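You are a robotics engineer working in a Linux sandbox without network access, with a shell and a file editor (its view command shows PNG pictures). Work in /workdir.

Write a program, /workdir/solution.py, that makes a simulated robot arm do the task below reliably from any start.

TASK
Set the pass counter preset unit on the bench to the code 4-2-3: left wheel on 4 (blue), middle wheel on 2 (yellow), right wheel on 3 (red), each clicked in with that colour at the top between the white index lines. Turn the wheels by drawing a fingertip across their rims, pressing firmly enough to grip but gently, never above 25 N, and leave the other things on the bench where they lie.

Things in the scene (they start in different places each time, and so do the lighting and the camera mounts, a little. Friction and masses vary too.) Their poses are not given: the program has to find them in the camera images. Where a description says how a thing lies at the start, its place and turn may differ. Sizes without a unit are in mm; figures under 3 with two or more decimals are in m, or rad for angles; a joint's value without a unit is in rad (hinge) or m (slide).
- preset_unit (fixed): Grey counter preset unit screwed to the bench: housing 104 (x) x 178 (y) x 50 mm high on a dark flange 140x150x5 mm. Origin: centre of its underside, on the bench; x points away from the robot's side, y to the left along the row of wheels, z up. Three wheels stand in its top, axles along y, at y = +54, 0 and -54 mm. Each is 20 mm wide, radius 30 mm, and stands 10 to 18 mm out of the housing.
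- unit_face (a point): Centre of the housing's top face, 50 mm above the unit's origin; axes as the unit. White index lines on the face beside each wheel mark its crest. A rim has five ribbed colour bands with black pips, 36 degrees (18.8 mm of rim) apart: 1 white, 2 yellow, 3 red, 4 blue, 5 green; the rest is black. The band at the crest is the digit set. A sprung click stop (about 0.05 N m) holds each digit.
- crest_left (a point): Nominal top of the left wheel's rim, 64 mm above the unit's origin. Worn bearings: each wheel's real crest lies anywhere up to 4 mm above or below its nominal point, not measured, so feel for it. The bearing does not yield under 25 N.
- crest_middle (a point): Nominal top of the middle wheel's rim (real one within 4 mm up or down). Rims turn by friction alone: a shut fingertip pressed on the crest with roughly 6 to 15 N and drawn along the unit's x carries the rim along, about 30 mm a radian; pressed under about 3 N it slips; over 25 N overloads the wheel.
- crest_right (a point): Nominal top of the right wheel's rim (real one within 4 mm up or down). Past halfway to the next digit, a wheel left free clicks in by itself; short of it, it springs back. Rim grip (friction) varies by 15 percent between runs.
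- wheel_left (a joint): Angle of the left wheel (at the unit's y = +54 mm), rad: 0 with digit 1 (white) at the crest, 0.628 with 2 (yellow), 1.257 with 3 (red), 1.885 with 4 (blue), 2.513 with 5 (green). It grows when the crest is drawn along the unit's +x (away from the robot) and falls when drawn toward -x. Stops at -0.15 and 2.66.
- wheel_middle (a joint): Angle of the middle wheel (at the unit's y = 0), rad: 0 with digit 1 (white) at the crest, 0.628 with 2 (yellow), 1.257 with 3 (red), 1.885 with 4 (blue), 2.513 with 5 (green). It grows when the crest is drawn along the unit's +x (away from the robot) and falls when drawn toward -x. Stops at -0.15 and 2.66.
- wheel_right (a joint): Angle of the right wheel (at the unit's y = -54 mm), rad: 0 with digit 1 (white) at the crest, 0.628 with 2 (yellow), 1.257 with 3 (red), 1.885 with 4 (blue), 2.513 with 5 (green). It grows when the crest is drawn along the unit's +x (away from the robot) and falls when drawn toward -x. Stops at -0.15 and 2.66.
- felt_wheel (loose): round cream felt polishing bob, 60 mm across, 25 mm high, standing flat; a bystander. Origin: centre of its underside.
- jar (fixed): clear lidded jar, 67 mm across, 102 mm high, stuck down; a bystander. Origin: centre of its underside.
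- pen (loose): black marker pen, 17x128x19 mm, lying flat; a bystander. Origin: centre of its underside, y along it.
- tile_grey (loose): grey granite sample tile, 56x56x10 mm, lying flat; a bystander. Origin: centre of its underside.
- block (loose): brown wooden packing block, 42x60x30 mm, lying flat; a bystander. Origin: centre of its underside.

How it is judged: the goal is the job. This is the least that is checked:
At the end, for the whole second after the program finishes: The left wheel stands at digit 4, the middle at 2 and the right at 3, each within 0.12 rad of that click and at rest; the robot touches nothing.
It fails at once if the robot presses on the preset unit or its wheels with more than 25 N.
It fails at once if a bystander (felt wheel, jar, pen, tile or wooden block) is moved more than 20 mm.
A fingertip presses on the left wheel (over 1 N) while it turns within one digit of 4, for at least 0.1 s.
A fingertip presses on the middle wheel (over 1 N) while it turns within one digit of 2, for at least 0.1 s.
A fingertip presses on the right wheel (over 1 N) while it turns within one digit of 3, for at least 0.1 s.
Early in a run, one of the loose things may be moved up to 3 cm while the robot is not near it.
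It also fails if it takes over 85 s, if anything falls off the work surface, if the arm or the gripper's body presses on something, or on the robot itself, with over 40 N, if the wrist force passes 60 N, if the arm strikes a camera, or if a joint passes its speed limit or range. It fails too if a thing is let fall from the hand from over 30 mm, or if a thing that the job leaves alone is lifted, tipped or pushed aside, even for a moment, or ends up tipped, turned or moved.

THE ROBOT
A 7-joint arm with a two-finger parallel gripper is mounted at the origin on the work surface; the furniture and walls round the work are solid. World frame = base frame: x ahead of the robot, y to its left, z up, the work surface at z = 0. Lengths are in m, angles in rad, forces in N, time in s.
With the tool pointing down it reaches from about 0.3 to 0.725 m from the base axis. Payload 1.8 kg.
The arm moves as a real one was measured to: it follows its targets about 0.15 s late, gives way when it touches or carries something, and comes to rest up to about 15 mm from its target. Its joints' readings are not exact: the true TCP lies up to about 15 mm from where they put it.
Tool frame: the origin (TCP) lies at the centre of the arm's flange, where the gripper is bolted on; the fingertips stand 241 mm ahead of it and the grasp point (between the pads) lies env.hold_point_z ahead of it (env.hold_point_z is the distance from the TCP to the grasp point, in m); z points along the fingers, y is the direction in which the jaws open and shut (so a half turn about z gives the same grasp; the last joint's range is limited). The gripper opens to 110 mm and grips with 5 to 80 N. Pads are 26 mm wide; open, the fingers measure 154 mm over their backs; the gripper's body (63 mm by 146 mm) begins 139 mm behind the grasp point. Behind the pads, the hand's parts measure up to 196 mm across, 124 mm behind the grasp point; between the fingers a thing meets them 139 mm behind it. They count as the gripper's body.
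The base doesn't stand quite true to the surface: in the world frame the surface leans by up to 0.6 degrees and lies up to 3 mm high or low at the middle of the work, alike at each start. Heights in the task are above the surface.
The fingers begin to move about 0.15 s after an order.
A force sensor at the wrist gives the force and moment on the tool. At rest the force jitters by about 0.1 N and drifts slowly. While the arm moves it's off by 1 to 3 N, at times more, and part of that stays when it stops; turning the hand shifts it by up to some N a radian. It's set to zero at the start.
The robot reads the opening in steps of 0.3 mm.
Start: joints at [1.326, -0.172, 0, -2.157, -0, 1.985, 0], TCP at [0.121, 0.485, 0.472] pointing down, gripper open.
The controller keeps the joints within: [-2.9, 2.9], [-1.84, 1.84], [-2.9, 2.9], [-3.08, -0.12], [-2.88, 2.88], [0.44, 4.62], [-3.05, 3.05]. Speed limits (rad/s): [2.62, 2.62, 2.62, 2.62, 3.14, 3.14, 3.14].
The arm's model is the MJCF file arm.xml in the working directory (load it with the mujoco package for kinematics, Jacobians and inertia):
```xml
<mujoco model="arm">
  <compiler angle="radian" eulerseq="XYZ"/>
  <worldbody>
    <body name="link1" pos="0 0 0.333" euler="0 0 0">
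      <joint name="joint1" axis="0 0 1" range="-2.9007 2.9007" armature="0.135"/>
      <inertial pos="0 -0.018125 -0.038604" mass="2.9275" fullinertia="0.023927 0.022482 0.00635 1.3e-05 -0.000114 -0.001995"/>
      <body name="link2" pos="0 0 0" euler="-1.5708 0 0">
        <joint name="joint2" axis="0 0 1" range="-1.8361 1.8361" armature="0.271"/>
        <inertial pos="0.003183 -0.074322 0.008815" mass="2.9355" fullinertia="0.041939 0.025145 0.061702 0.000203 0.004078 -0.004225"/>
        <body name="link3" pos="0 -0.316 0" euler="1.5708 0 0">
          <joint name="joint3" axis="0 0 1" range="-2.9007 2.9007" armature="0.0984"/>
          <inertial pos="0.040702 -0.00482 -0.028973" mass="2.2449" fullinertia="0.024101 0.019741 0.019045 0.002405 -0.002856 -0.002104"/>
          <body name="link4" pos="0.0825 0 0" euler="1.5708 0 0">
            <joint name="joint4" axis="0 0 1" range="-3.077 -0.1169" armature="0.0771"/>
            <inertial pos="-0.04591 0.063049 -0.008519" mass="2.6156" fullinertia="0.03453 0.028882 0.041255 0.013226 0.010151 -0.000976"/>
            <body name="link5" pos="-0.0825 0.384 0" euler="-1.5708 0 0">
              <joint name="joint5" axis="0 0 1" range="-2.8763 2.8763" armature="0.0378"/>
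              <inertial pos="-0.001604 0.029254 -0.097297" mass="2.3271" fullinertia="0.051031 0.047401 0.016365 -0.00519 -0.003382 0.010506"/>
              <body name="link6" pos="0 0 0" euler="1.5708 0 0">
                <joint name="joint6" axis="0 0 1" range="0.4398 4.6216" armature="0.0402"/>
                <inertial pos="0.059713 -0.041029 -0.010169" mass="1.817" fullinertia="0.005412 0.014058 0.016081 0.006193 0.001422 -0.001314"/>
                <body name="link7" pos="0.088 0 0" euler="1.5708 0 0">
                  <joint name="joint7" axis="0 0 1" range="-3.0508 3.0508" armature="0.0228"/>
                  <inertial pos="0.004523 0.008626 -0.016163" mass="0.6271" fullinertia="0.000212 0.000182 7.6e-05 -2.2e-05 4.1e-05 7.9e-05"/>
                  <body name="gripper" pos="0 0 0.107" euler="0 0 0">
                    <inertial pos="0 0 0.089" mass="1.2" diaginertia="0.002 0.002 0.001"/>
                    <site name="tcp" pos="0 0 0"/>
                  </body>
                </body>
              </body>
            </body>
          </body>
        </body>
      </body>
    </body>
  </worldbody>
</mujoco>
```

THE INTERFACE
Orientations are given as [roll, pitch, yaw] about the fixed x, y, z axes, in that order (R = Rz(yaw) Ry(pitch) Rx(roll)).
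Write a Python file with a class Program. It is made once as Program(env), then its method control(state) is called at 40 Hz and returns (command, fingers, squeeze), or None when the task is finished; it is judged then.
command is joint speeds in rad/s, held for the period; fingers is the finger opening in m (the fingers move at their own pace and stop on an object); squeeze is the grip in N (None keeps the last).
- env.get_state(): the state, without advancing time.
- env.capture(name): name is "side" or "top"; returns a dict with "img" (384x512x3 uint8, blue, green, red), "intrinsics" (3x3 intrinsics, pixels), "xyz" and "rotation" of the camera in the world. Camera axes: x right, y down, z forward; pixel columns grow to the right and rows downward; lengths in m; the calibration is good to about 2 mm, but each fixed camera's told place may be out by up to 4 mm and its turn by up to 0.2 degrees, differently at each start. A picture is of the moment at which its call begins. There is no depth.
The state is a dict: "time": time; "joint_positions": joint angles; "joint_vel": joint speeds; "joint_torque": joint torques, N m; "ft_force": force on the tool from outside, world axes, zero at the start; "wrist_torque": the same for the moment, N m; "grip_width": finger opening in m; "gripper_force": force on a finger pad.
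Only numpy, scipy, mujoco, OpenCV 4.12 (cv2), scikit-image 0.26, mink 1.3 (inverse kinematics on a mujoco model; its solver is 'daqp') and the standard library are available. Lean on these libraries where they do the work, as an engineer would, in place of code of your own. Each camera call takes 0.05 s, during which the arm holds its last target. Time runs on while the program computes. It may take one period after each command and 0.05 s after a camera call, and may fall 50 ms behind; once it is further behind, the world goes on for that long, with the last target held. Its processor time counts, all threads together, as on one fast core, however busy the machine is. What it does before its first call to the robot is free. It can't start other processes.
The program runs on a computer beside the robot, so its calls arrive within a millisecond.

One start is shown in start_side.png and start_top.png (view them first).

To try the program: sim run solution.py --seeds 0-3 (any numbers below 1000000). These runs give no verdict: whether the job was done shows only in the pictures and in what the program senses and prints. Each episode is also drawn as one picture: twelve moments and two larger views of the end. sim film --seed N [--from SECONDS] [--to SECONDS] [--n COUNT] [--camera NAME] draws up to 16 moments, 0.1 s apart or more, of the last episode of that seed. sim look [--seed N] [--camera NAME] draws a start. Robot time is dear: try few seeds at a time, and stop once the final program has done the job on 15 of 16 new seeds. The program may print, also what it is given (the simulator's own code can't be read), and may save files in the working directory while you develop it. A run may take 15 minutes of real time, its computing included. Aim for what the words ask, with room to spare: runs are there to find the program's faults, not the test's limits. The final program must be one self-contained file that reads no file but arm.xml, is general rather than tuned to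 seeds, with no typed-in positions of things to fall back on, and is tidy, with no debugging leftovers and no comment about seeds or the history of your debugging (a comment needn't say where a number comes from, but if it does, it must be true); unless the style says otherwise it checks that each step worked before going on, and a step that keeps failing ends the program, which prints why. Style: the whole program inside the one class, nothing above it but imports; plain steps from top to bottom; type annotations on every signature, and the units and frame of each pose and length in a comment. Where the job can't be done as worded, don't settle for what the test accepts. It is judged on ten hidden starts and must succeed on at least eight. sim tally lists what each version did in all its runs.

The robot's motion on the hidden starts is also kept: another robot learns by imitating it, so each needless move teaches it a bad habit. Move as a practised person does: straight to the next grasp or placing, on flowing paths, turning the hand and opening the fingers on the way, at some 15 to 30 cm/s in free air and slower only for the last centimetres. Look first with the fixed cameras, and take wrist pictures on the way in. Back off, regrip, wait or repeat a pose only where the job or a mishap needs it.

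View /workdir/start_side.png

View /workdir/start_top.png

```bash
cd /workdir; ls -la; sim --help; sim run --help; sim look --help; sim film --help; nproc; python -V
```

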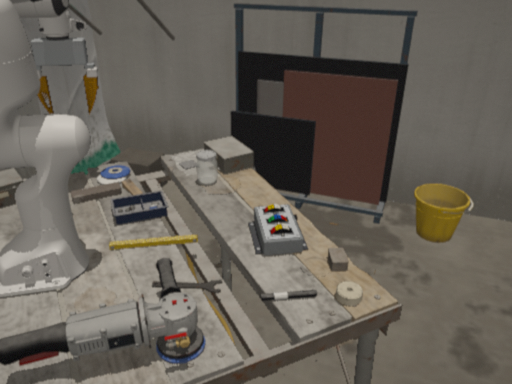

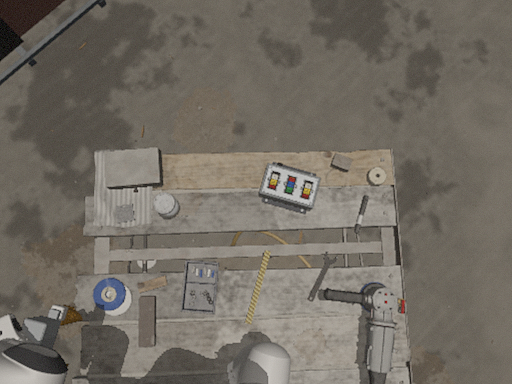

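```text
total 596
drwxr-xr-x  3 agent agent   4096 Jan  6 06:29 .
drwxr-xr-x 23 root  root    4096 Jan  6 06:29 ..
-rw-r--r--  1 agent agent   2516 Jan  1  1970 arm.xml
drwxr-xr-x  2 agent agent   4096 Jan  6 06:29 pics
-rw-r--r--  1 agent agent 259565 Jan  1  1970 start_side.png
-rw-r--r--  1 agent agent 328994 Jan  1  1970 start_top.png
usage: sim [-h] {run,look,film,tally} ...

positional arguments:
  {run,look,film,tally}

options:
  -h, --help            show this help message and exit
usage: sim run [-h] [--seeds SEEDS] [--film] program

positional arguments:
  program

options:
  -h, --help     show this help message and exit
  --seeds SEEDS
  --film
usage: sim look [-h] [--seed SEED] [--camera CAMERA]

options:
  -h, --help       show this help message and exit
  --seed SEED
  --camera CAMERA
usage: sim film [-h] [--seed SEED] [--from START] [--to STOP] [--n N]
                [--camera CAMERA]

options:
  -h, --help       show this help message and exit
  --seed SEED
  --from START
  --to STOP
  --n N
  --camera CAMERA
4
Python 3.13.15
```

```bash
cd /workdir; ls pics; python -c "
import cv2,numpy as np
a=cv2.imread('start_top.png');b=cv2.imread('start_side.png');print(a.shape)
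A=cv2.resize(a[145:225,245:335],None,fx=9,fy=9,interpolation=cv2.INTER_CUBIC)
B=cv2.resize(b[190:270,235:325],None,fx=9,fy=9,interpolation=cv2.INTER_CUBIC)
cv2.imwrite('/tmp/z.png',np.hstack([A,B]))
cv2.imwrite('/tmp/g.png',cv2.resize(b[0:200,0:160],None,fx=5,fy=5,interpolation=cv2.INTER_CUBIC))
"; sim look --seed 1; sim tally
```

View /tmp/z.png

View /tmp/g.png

```text
(384, 512, 3)
picture: /workdir/pics/look_1.png
no runs yet
```

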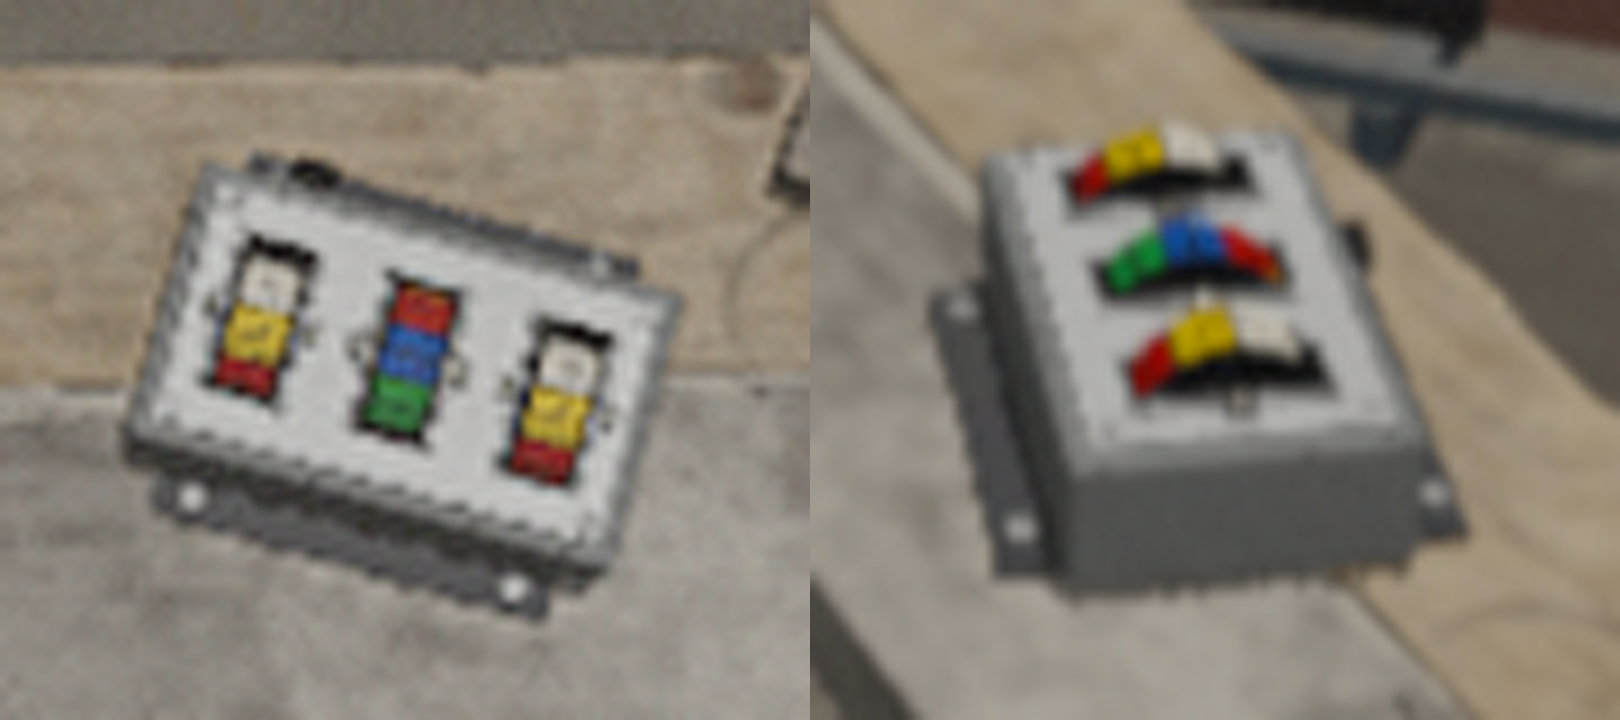

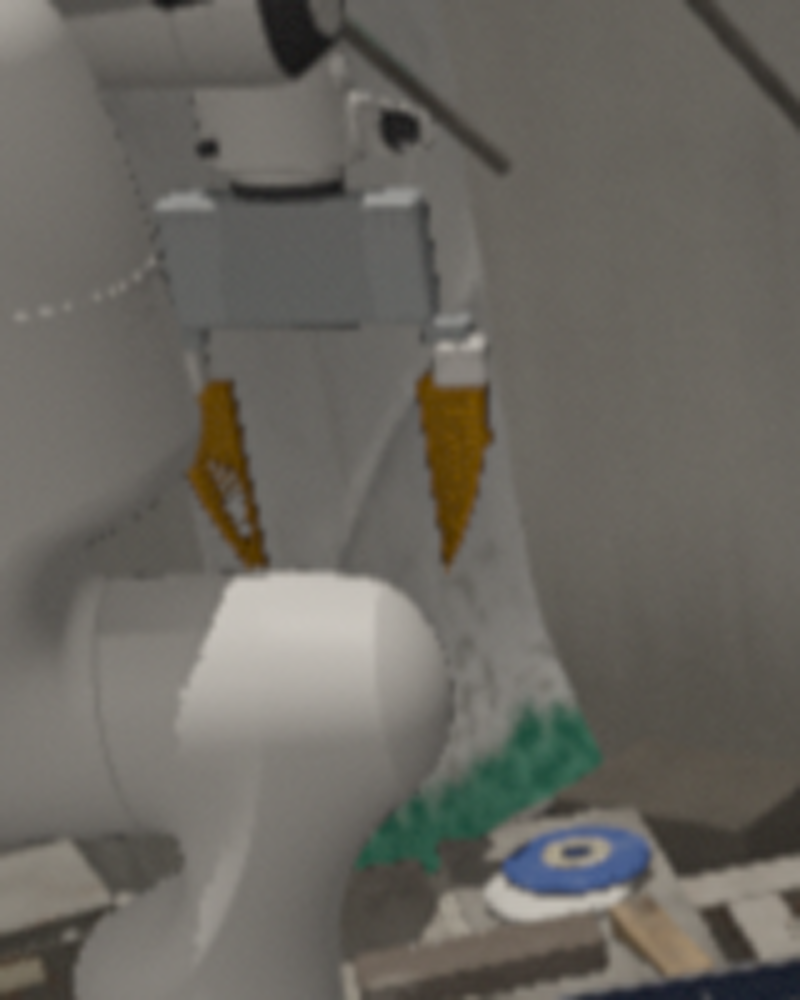

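View /workdir/pics/look_1.png

```bash
cd /workdir; for s in 2 3 4 5 6 7 8 9 10 11 12; do sim look --seed $s; done; python -c "
import cv2;print(cv2.imread('pics/look_1.png').shape)"; sim look --seed 1 --camera xx
```

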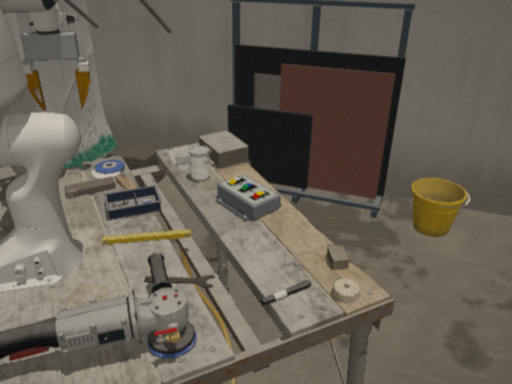

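```text
picture: /workdir/pics/look_2.png
picture: /workdir/pics/look_3.png
picture: /workdir/pics/look_4.png
picture: /workdir/pics/look_5.png
picture: /workdir/pics/look_6.png
picture: /workdir/pics/look_7.png
picture: /workdir/pics/look_8.png
picture: /workdir/pics/look_9.png
picture: /workdir/pics/look_10.png
picture: /workdir/pics/look_11.png
picture: /workdir/pics/look_12.png
(384, 512, 3)
refused: cameras: side, top
```

```bash
cd /workdir; mkdir -p data dev; cat > dev/probe.py <<'E'
import numpy as np, pickle, time, os
class Program:
    def __init__(s, env):
        s.env=env
        d={n:env.capture(n) for n in ('top','side')}
        d['state']=env.get_state(); d['hz']=env.hold_point_z
        print(d['state'], d['hz'], [a for a in dir(env) if not a.startswith('_')])
        for n in ('top','side'): print({k:v for k,v in d[n].items() if k!='img'})
        pickle.dump(d,open('data/start_%d.pkl'%time.time_ns(),'wb'))
    def control(s, st): return None
E
time sim run dev/probe.py --seeds 0-11 | head -80; ls data
```

```text
seed 0: ran (1.4 s)
  peaks (forces smoothed over 0.04 s; joint_speed as a share of its limit): {'wrist_N': 0.06, 'joint_speed': 0.0}
  printed:
    {'time': 0.1, 'joint_positions': array([ 1.32599581e+00, -1.68561329e-01,  5.05941087e-06, -2.15614537e+00,
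           -4.19779573e-06,  1.98541324e+00,  1.37675595e-06]), 'joint_vel': array([-1.41476511e-04,  7.38846214e-04,  5.36729462e-05,  1.97701975e-03,
           -1.53832050e-03, -5.09586956e-04, -4.83114825e-05]), 'joint_torque': array([ -0.11262079, -27.71593914,  -0.31382512,  25.48569123,
             0.76434361,   2.67651525,  -0.07999189]), 'ft_force': array([-0.03099287, -0.05171829, -0.0472702 ]), 'wrist_torque': array([-0.0062846 ,  0.00208093,  0.00448961]), 'gripper_force': 0.0, 'grip_width': 0.11059999999999999} 0.2224 ['MotionError', 'capture', 'get_state', 'hold_point_z']
    {'intrinsics': array([[430.17462297,   0.        , 255.91083159],
           [  0.        , 430.17462297, 191.06161276],
           [  0.        ,   0.        ,   1.        ]]), 'xyz': array([0.31959414, 0.03900695, 1.36066999]), 'rotation': array([-2.96139226, -0.0069177 , -1.5667625 ])}
    {'intrinsics': array([[463.76012006,   0.        , 248.49153506],
           [  0.        , 463.76012006, 198.2663015 ],
           [  0.        ,   0.        ,   1.        ]]), 'xyz': array([ 0.07758801, -1.04598677,  0.70263124]), 'rotation': array([-2.07485514,  0.02258015, -0.42641682])}
seed 1: ran (1.4 s)
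  peaks (forces smoothed over 0.04 s; joint_speed as a share of its limit): {'wrist_N': 0.06, 'joint_speed': 0.0}
  printed:
    {'time': 0.1, 'joint_positions': array([ 1.32600446e+00, -1.68560849e-01,  2.13444727e-05, -2.15615256e+00,
            3.67133263e-06,  1.98539821e+00, -1.26387154e-06]), 'joint_vel': array([ 1.52697657e-04,  1.30860065e-03,  5.05777272e-04, -2.58503516e-04,
            2.58738076e-05, -2.21313074e-05, -3.17834138e-04]), 'joint_torque': array([ -0.10871262, -27.68532946,  -0.30867151,  25.51768614,
             0.78309634,   2.68131534,  -0.08867365]), 'ft_force': array([ 0.05481994, -0.00141086, -0.06159187]), 'wrist_torque': array([-0.00661702,  0.00564715, -0.0041421 ]), 'gripper_force': 0.0, 'grip_width': 0.11059999999999999} 0.2224 ['MotionError', 'capture', 'get_state', 'hold_point_z']
    {'intrinsics': array([[430.17462297,   0.        , 255.91083159],
           [  0.        , 430.17462297, 191.06161276],
           [  0.        ,   0.        ,   1.        ]]), 'xyz': array([0.32182813, 0.02754864, 1.35781266]), 'rotation': array([-2.98587633, -0.00948014, -1.58990832])}
    {'intrinsics': array([[463.76012006,   0.        , 248.49153506],
           [  0.        , 463.76012006, 198.2663015 ],
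           [  0.        ,   0.        ,   1.        ]]), 'xyz': array([ 0.09524025, -1.0406858 ,  0.72547363]), 'rotation': array([-2.10803393,  0.01204132, -0.41141558])}
seed 2: ran (1.4 s)
  peaks (forces smoothed over 0.04 s; joint_speed as a share of its limit): {'wrist_N': 0.06, 'joint_speed': 0.0}
  printed:
    {'time': 0.1, 'joint_positions': array([ 1.32599526e+00, -1.68566304e-01,  8.96130315e-06, -2.15616341e+00,
           -2.93986235e-06,  1.98542162e+00, -2.82717783e-06]), 'joint_vel': array([-0.0012502 , -0.00027705, -0.00115144, -0.00085371,  0.00063794,
           -0.00093883,  0.00036499]), 'joint_torque': array([ -0.10552123, -27.71443612,  -0.30187859,  25.51612104,
             0.7267215 ,   2.70309262,  -0.12752741]), 'ft_force': array([ 0.0220787 , -0.01430965, -0.19416777]), 'wrist_torque': array([ 0.00278798,  0.00572072, -0.00117128]), 'gripper_force': 0.0, 'grip_width': 0.11059999999999999} 0.2224 ['MotionError', 'capture', 'get_state', 'hold_point_z']
    {'intrinsics': array([[430.17462297,   0.        , 255.91083159],
           [  0.        , 430.17462297, 191.06161276],
           [  0.        ,   0.        ,   1.        ]]), 'xyz': array([0.3064933 , 0.02109879, 1.38456056]), 'rotation': array([-2.96707953e+00,  2.94807666e-03, -1.59952583e+00])}
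    {'intrinsics': array([[463.76012006,   0.        , 248.49153506],
           [  0.        , 463.76012006, 198.2663015 ],
           [  0.        ,   0.        ,   1.        ]]), 'xyz': array([ 0.09973712, -1.04699387,  0.72021009]), 'rotation': array([-2.07004179,  0.02003977, -0.41090894])}
seed 3: ran (1.4 s)
  peaks (forces smoothed over 0.04 s; joint_speed as a share of its limit): {'wrist_N': 0.06, 'joint_speed': 0.0}
  printed:
    {'time': 0.1, 'joint_positions': array([ 1.32599646e+00, -1.68567331e-01,  1.07460527e-05, -2.15615060e+00,
           -1.24958709e-05,  1.98542317e+00,  1.19070926e-05]), 'joint_vel': array([-0.00037266,  0.00166801,  0.00025297,  0.00056488, -0.00056365,
            0.00031145,  0.00034382]), 'joint_torque': array([ -0.08148466, -27.70917928,  -0.34803502,  25.5244775 ,
             0.74585678,   2.65753645,  -0.13841939]), 'ft_force': array([-0.07215309, -0.04059371, -0.10068673]), 'wrist_torque': array([-0.00667477,  0.00618899, -0.00247332]), 'gripper_force': 0.0, 'grip_width': 0.11059999999999999} 0.2224 ['MotionError', 'capture', 'get_state', 'hold_point_z']
    {'intrinsics': array([[430.17462297,   0.        , 255.91083159],
           [  0.        , 430.17462297, 191.06161276],
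           [  0.        ,   0.        ,   1.        ]]), 'xyz': array([0.32195051, 0.02052732, 1.37981693]), 'rotation': array([-2.97889827e+00,  1.48764172e-03, -1.58323119e+00])}
    {'intrinsics': array([[463.76012006,   0.        , 248.49153506],
           [  0.        , 463.76012006, 198.2663015 ],
           [  0.        ,   0.        ,   1.        ]]), 'xyz': array([ 0.07732381, -1.05035952,  0.71669518]), 'rotation': array([-2.08461376, -0.0226164 , -0.4024761 ])}
seed 4: ran (1.4 s)
  peaks (forces smoothed over 0.04 s; joint_speed as a share of its limit): {'wrist_N': 0.06, 'joint_speed': 0.0}
  printed:
    {'time': 0.1, 'joint_positions': array([ 1.32600012e+00, -1.68567517e-01,  8.58744732e-06, -2.15613804e+00,
            1.62015477e-06,  1.98542877e+00, -4.67266390e-06]), 'joint_vel': array([ 4.26524603e-04,  7.93109306e-04,  8.60143620e-04, -1.23511604e-03,
           -3.08735147e-05, -5.47130742e-04,  4.49047698e-04]), 'joint_torque': array([ -0.11606341, -27.7295696 ,  -0.33382912,  25.51021389,
             0.73145309,   2.69615362,  -0.11171215]), 'ft_force': array([-0.06789862, -0.02025683, -0.02691936]), 'wrist_torque': array([0.00442195, 0.00721625, 0.00669214]), 'gripper_force': 0.0, 'grip_width': 0.11059999999999999} 0.2224 ['MotionError', 'capture', 'get_state', 'hold_point_z']
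    {'intrinsics': array([[430.17462297,   0.        , 255.91083159],
           [  0.        , 430.17462297, 191.06161276],
           [  0.        ,   0.        ,   1.        ]]), 'xyz': array([0.32359417, 0.02603453, 1.35528148]), 'rotation': array([-2.95933157, -0.0080362 , -1.60195923])}
    {'intrinsics': array([[463.76012006,   0.        , 248.49153506],
           [  0.        , 463.76012006, 198.2663015 ],
           [  0.        ,   0.        ,   1.        ]]), 'xyz': array([ 0.08435271, -1.03872444,  0.726031  ]), 'rotation': array([-2.08580593, -0.01666523, -0.41512489])}
seed 5: ran (1.4 s)
  peaks (forces smoothed over 0.04 s; joint_speed as a share of its limit): {'wrist_N': 0.06, 'joint_speed': 0.0}
  printed:
    {'time': 0.1, 'joint_positions': array([ 1.32599000e+00, -1.68554982e-01,  5.85290735e-06, -2.15614654e+00,
            6.36755497e-07,  1.98542318e+00, -8.96955118e-06]), 'joint_vel': array([-8.08260218e-05,  6.88576359e-05,  1.54177048e-03,  2.83411939e-04,
            5.65797396e-04,  9.21603145e-04,  9.02155871e-04]), 'joint_torque': array([ -0.10628259, -27.74228354,  -0.32659265,  25.47514772,
             0.73883487,   2.73027274,  -0.14950113]), 'ft_force': array([ 0.04011826,  0.00115119, -0.13332133]), 'wrist_torque': array([ 0.0001321 , -0.00015111,  0.00149841]), 'gripper_force': 0.0, 'grip_width': 0.11059999999999999} 0.2224 ['MotionError', 'capture', 'get_state', 'hold_point_z']
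    {'intrinsics': array([[430.17462297,   0.        , 255.91083159],
           [  0.        , 430.17462297, 191.06161276],
           [  0.        ,   0.        ,   1.        ]]), 'xyz': array([0.29754687, 0.02671209, 1.38484278]), 'rotation': array([-2.95448476, -0.00506565, -1.58904552])}
    {'intrinsics': array([[463.76012006,   0.        , 248.49153506],
           [  0.        , 463.76012006, 198.2663015 ],
           [  0.        ,   0.        ,   1.        ]]), 'xyz': array([ 0.10721273, -1.05075126,  0.71022257]), 'rotation': array([-2.07597987,  0.02174721, -0.38980895])}
seed 6: ran (1.4 s)
  peaks (forces smoothed over 0.04 s; joint_speed as a share of its limit): {'wrist_N': 0.06, 'joint_speed': 0.0}
start_1799217020568626833.pkl
start_1799217020611686814.pkl
start_1799217020772578239.pkl
start_1799217021108190069.pkl
start_1799217023560043663.pkl
start_1799217023762090017.pkl
start_1799217023767122771.pkl
start_1799217024640400955.pkl

real	0m6.957s
user	0m0.025s
sys	0m0.005s
```

```bash
cd /workdir; sleep 5; ls data | wc -l; sim run dev/probe.py --seeds 12-27 >/dev/null; ls data | wc -l; python -c "
import cv2,numpy as np,glob,pickle
D=[pickle.load(open(f,'rb')) for f in sorted(glob.glob('data/start_*'))]
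T=[cv2.resize(d['top']['img'][130:260,150:370],None,fx=1.8,fy=1.8,interpolation=cv2.INTER_CUBIC) for d in D[:24]]
cv2.imwrite('/tmp/z.png',np.vstack([np.hstack(T[i:i+4]) for i in range(0,24,4)]))
T=[cv2.resize(d['side']['img'][150:280,150:370],None,fx=1.8,fy=1.8,interpolation=cv2.INTER_CUBIC) for d in D[:24]]
cv2.imwrite('/tmp/g.png',np.vstack([np.hstack(T[i:i+4]) for i in range(0,24,4)]))
"
```

View /tmp/z.png

View /tmp/g.png

```text
11
27
```

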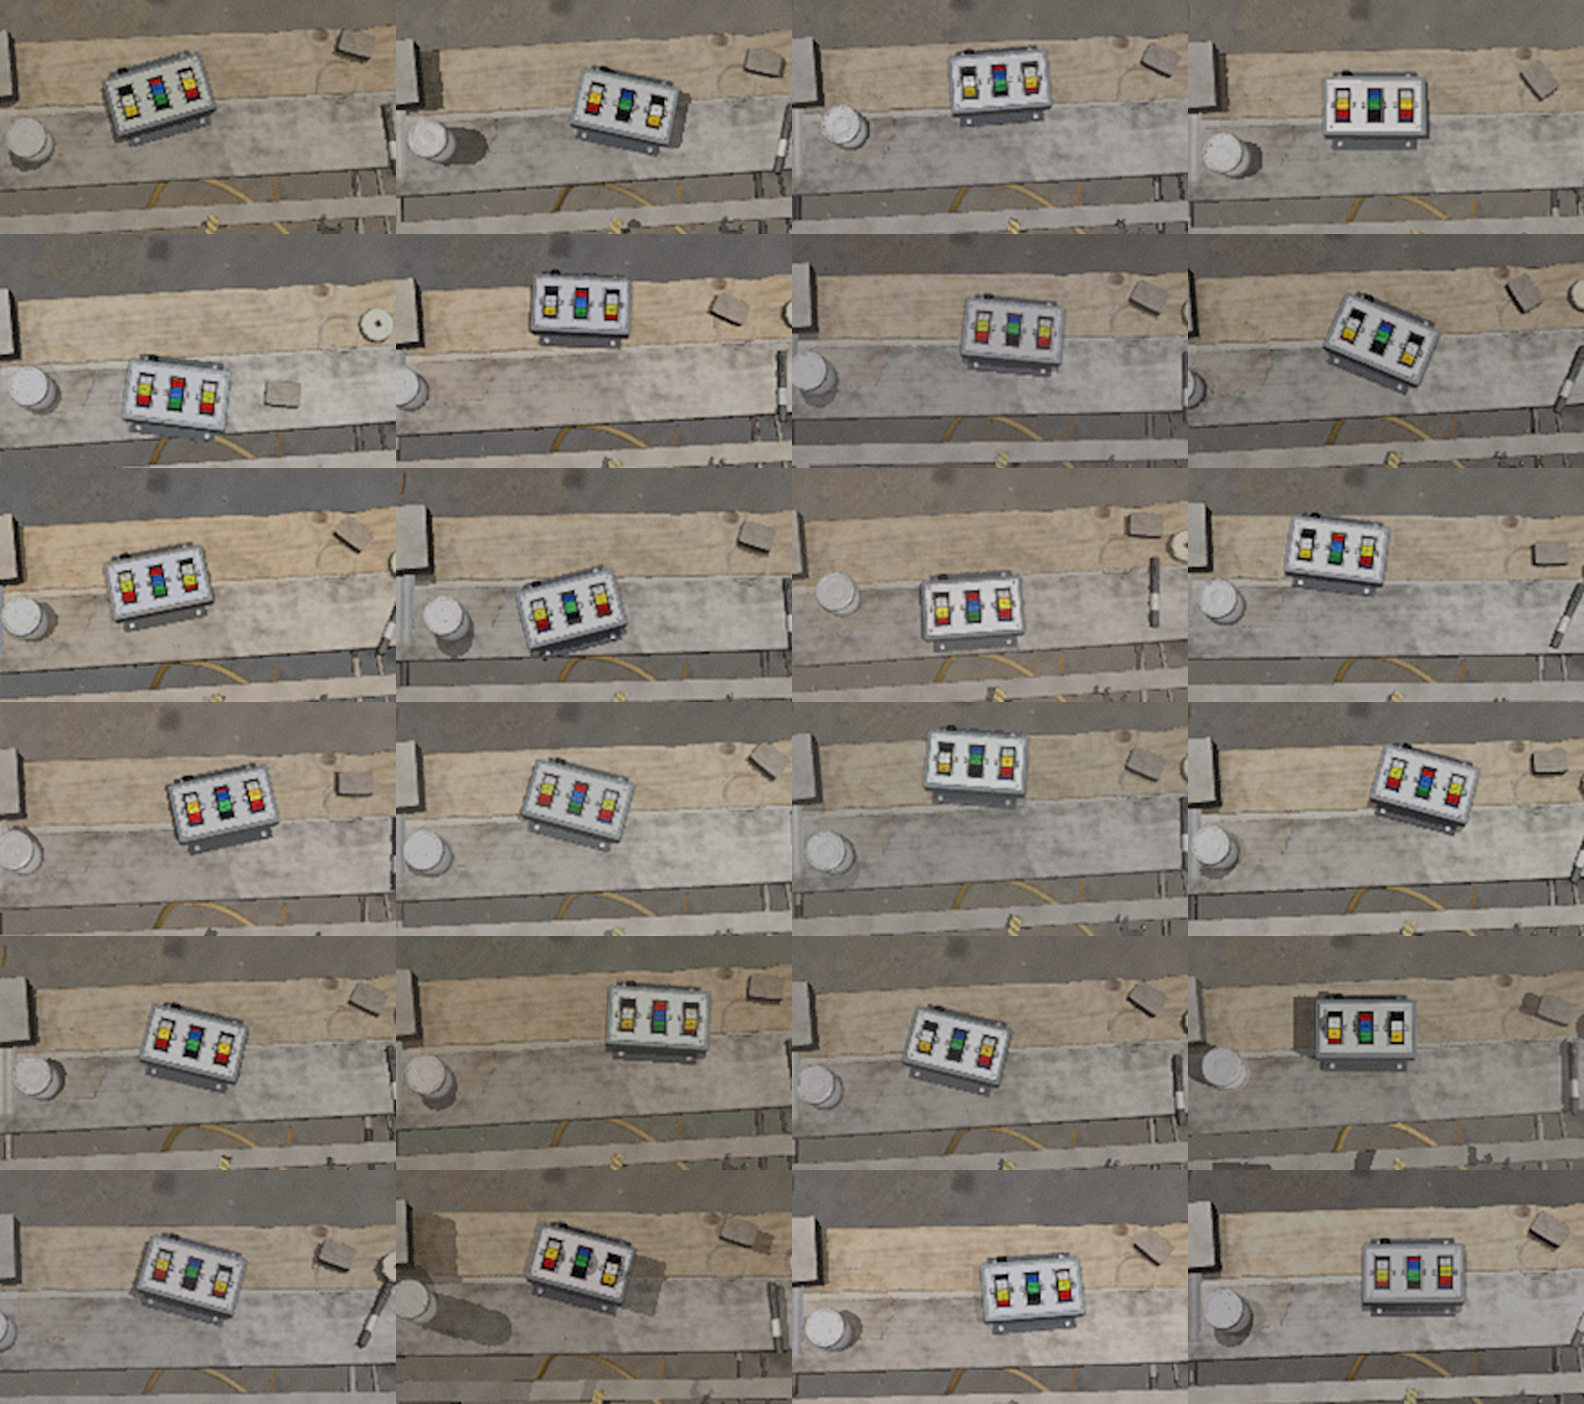

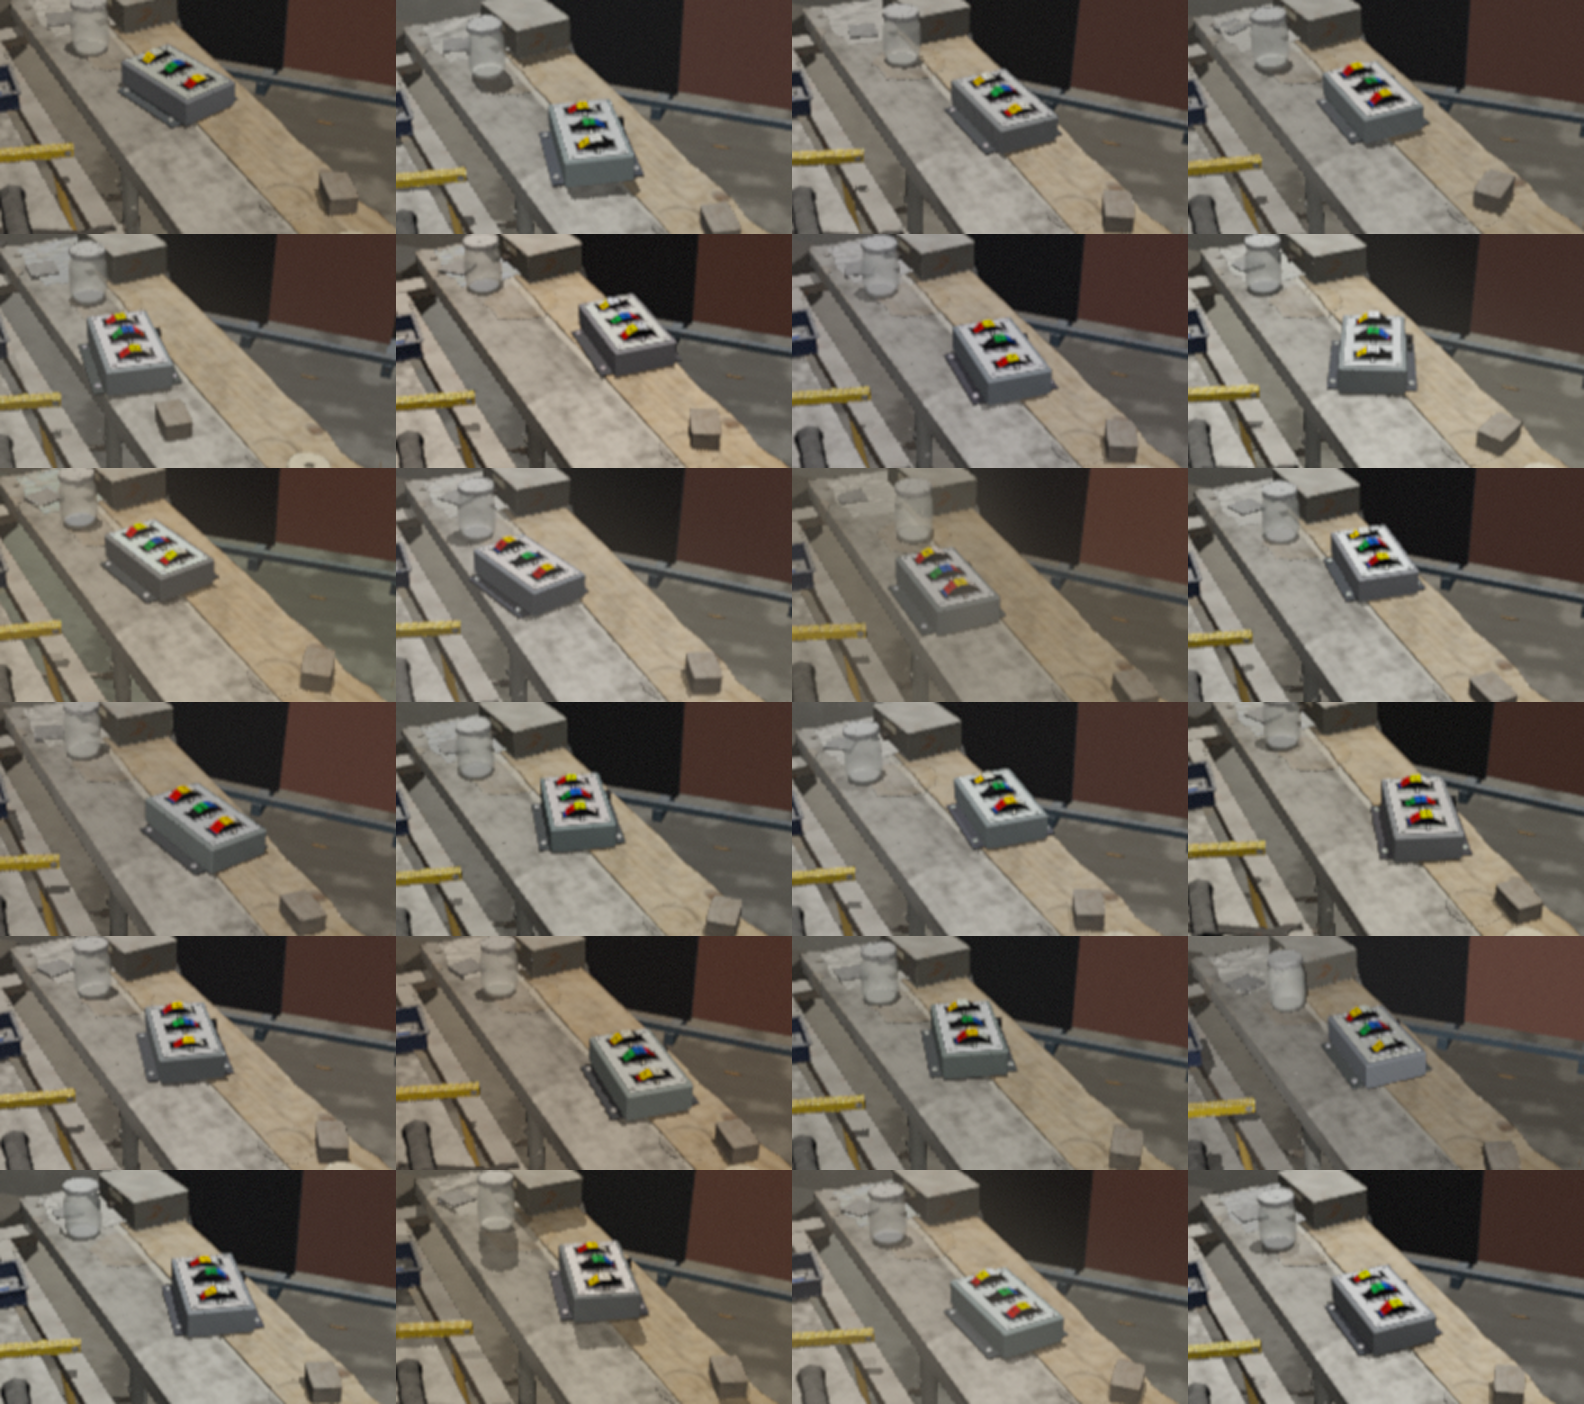

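```bash
cd /workdir; cat > dev/colours.py <<'E'
import cv2,numpy as np,glob,pickle
import matplotlib
E
python -c "import matplotlib; print(matplotlib.__version__)"; rm dev/colours.py
cat > dev/col.py <<'E'
import cv2,numpy as np,glob,pickle
D=[pickle.load(open(f,'rb')) for f in sorted(glob.glob('data/start_*'))]
for d in D:
    out=[]
    for n,roi in (('top',(slice(140,245),slice(190,350))),('side',(slice(160,250),slice(190,310)))):
        im=d[n]['img'][roi]; hsv=cv2.cvtColor(im,cv2.COLOR_BGR2HSV).astype(int); c=im.max(2).astype(int)-im.min(2)
        for lo,hi in ((22,35),(-8,6),(100,120),(55,85)):
            m=((hsv[...,0]-lo)%180<=hi-lo)
            cc=np.where(m,c,0).ravel(); i=np.argsort(-cc)[:8]
            out.append(im.reshape(-1,3)[i].mean(0).astype(int).tolist())
    print(out)
E
python dev/col.py
```

```text
[[37, 175, 200], [15, 23, 167], [156, 82, 25], [56, 127, 42], [0, 164, 191], [5, 15, 150], [129, 77, 31], [49, 119, 17]]
[[34, 164, 190], [20, 20, 153], [129, 58, 20], [66, 135, 48], [0, 170, 193], [14, 21, 150], [128, 65, 24], [64, 135, 30]]
[[38, 158, 184], [11, 13, 137], [145, 74, 23], [74, 140, 51], [0, 156, 185], [38, 41, 137], [142, 78, 36], [62, 137, 21]]
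[[39, 168, 190], [11, 15, 154], [143, 68, 21], [77, 139, 55], [0, 170, 191], [5, 20, 168], [110, 64, 39], [54, 112, 21]]
[[36, 179, 181], [17, 21, 181], [185, 107, 38], [69, 143, 47], [0, 169, 182], [31, 38, 169], [152, 87, 45], [68, 125, 45]]
[[41, 175, 184], [16, 20, 157], [176, 94, 34], [64, 137, 43], [0, 175, 192], [20, 22, 149], [149, 79, 23], [60, 136, 19]]
[[53, 160, 163], [47, 45, 165], [130, 66, 46], [84, 145, 68], [0, 174, 188], [0, 11, 165], [115, 69, 43], [56, 128, 16]]
[[32, 154, 174], [17, 14, 71], [138, 62, 22], [74, 145, 50], [0, 170, 193], [57, 61, 80], [164, 92, 48], [77, 158, 36]]
[[44, 186, 184], [17, 24, 185], [163, 91, 34], [72, 151, 51], [0, 180, 187], [31, 47, 175], [132, 79, 51], [66, 136, 49]]
[[45, 173, 186], [17, 17, 152], [139, 64, 21], [86, 160, 63], [0, 164, 193], [38, 47, 160], [95, 74, 67], [71, 138, 49]]
[[61, 190, 212], [40, 42, 168], [171, 105, 64], [67, 122, 60], [13, 153, 175], [48, 58, 148], [131, 86, 65], [68, 115, 64]]
[[41, 175, 191], [16, 20, 158], [169, 91, 32], [54, 123, 35], [0, 183, 199], [16, 21, 152], [164, 84, 26], [60, 128, 19]]
[[39, 173, 205], [32, 36, 199], [161, 84, 29], [96, 175, 75], [0, 159, 192], [0, 11, 181], [130, 78, 44], [59, 133, 18]]
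[[60, 175, 177], [43, 50, 178], [184, 112, 62], [71, 131, 63], [0, 185, 186], [4, 17, 158], [168, 84, 20], [45, 105, 17]]
[[54, 167, 195], [39, 41, 162], [145, 80, 47], [85, 145, 67], [0, 171, 201], [6, 15, 168], [132, 85, 58], [64, 130, 22]]
[[45, 187, 185], [16, 23, 177], [182, 95, 34], [55, 121, 36], [0, 185, 193], [6, 18, 171], [166, 82, 22], [50, 111, 16]]
[[44, 174, 201], [18, 20, 155], [149, 76, 26], [75, 149, 54], [0, 177, 205], [9, 20, 163], [137, 76, 30], [57, 136, 22]]
[[45, 148, 172], [30, 42, 145], [142, 84, 51], [56, 118, 52], [0, 154, 183], [34, 35, 124], [133, 72, 20], [50, 123, 20]]
[[44, 149, 180], [35, 36, 148], [124, 64, 42], [83, 138, 66], [0, 152, 181], [10, 18, 141], [107, 56, 24], [53, 115, 22]]
[[38, 164, 190], [17, 15, 139], [149, 76, 25], [68, 135, 44], [0, 146, 171], [19, 24, 124], [135, 68, 23], [51, 114, 17]]
[[52, 159, 183], [40, 43, 143], [134, 72, 45], [79, 133, 63], [0, 172, 203], [10, 18, 148], [136, 76, 31], [61, 131, 23]]
[[39, 161, 188], [19, 19, 140], [124, 58, 18], [56, 125, 40], [0, 170, 198], [13, 23, 145], [118, 72, 41], [62, 136, 41]]
[[40, 176, 182], [21, 19, 174], [159, 75, 30], [92, 172, 66], [0, 172, 188], [42, 53, 175], [119, 92, 78], [72, 139, 56]]
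[[50, 171, 173], [16, 16, 149], [147, 72, 21], [76, 140, 59], [0, 188, 190], [2, 16, 162], [147, 85, 29], [68, 155, 14]]
[[50, 181, 189], [39, 38, 176], [150, 76, 40], [83, 142, 63], [0, 192, 207], [0, 17, 183], [126, 74, 31], [56, 131, 16]]
[[60, 171, 196], [45, 56, 185], [165, 97, 53], [55, 105, 50], [0, 147, 177], [30, 37, 141], [133, 75, 42], [56, 103, 42]]
[[30, 161, 178], [11, 14, 147], [133, 58, 18], [61, 127, 42], [0, 170, 194], [5, 16, 149], [151, 72, 20], [51, 123, 16]]
Traceback (most recent call last):
  File "<string>", line 1, in <module>
    import matplotlib; print(matplotlib.__version__)
    ^^^^^^^^^^^^^^^^^
ModuleNotFoundError: No module named 'matplotlib'
```

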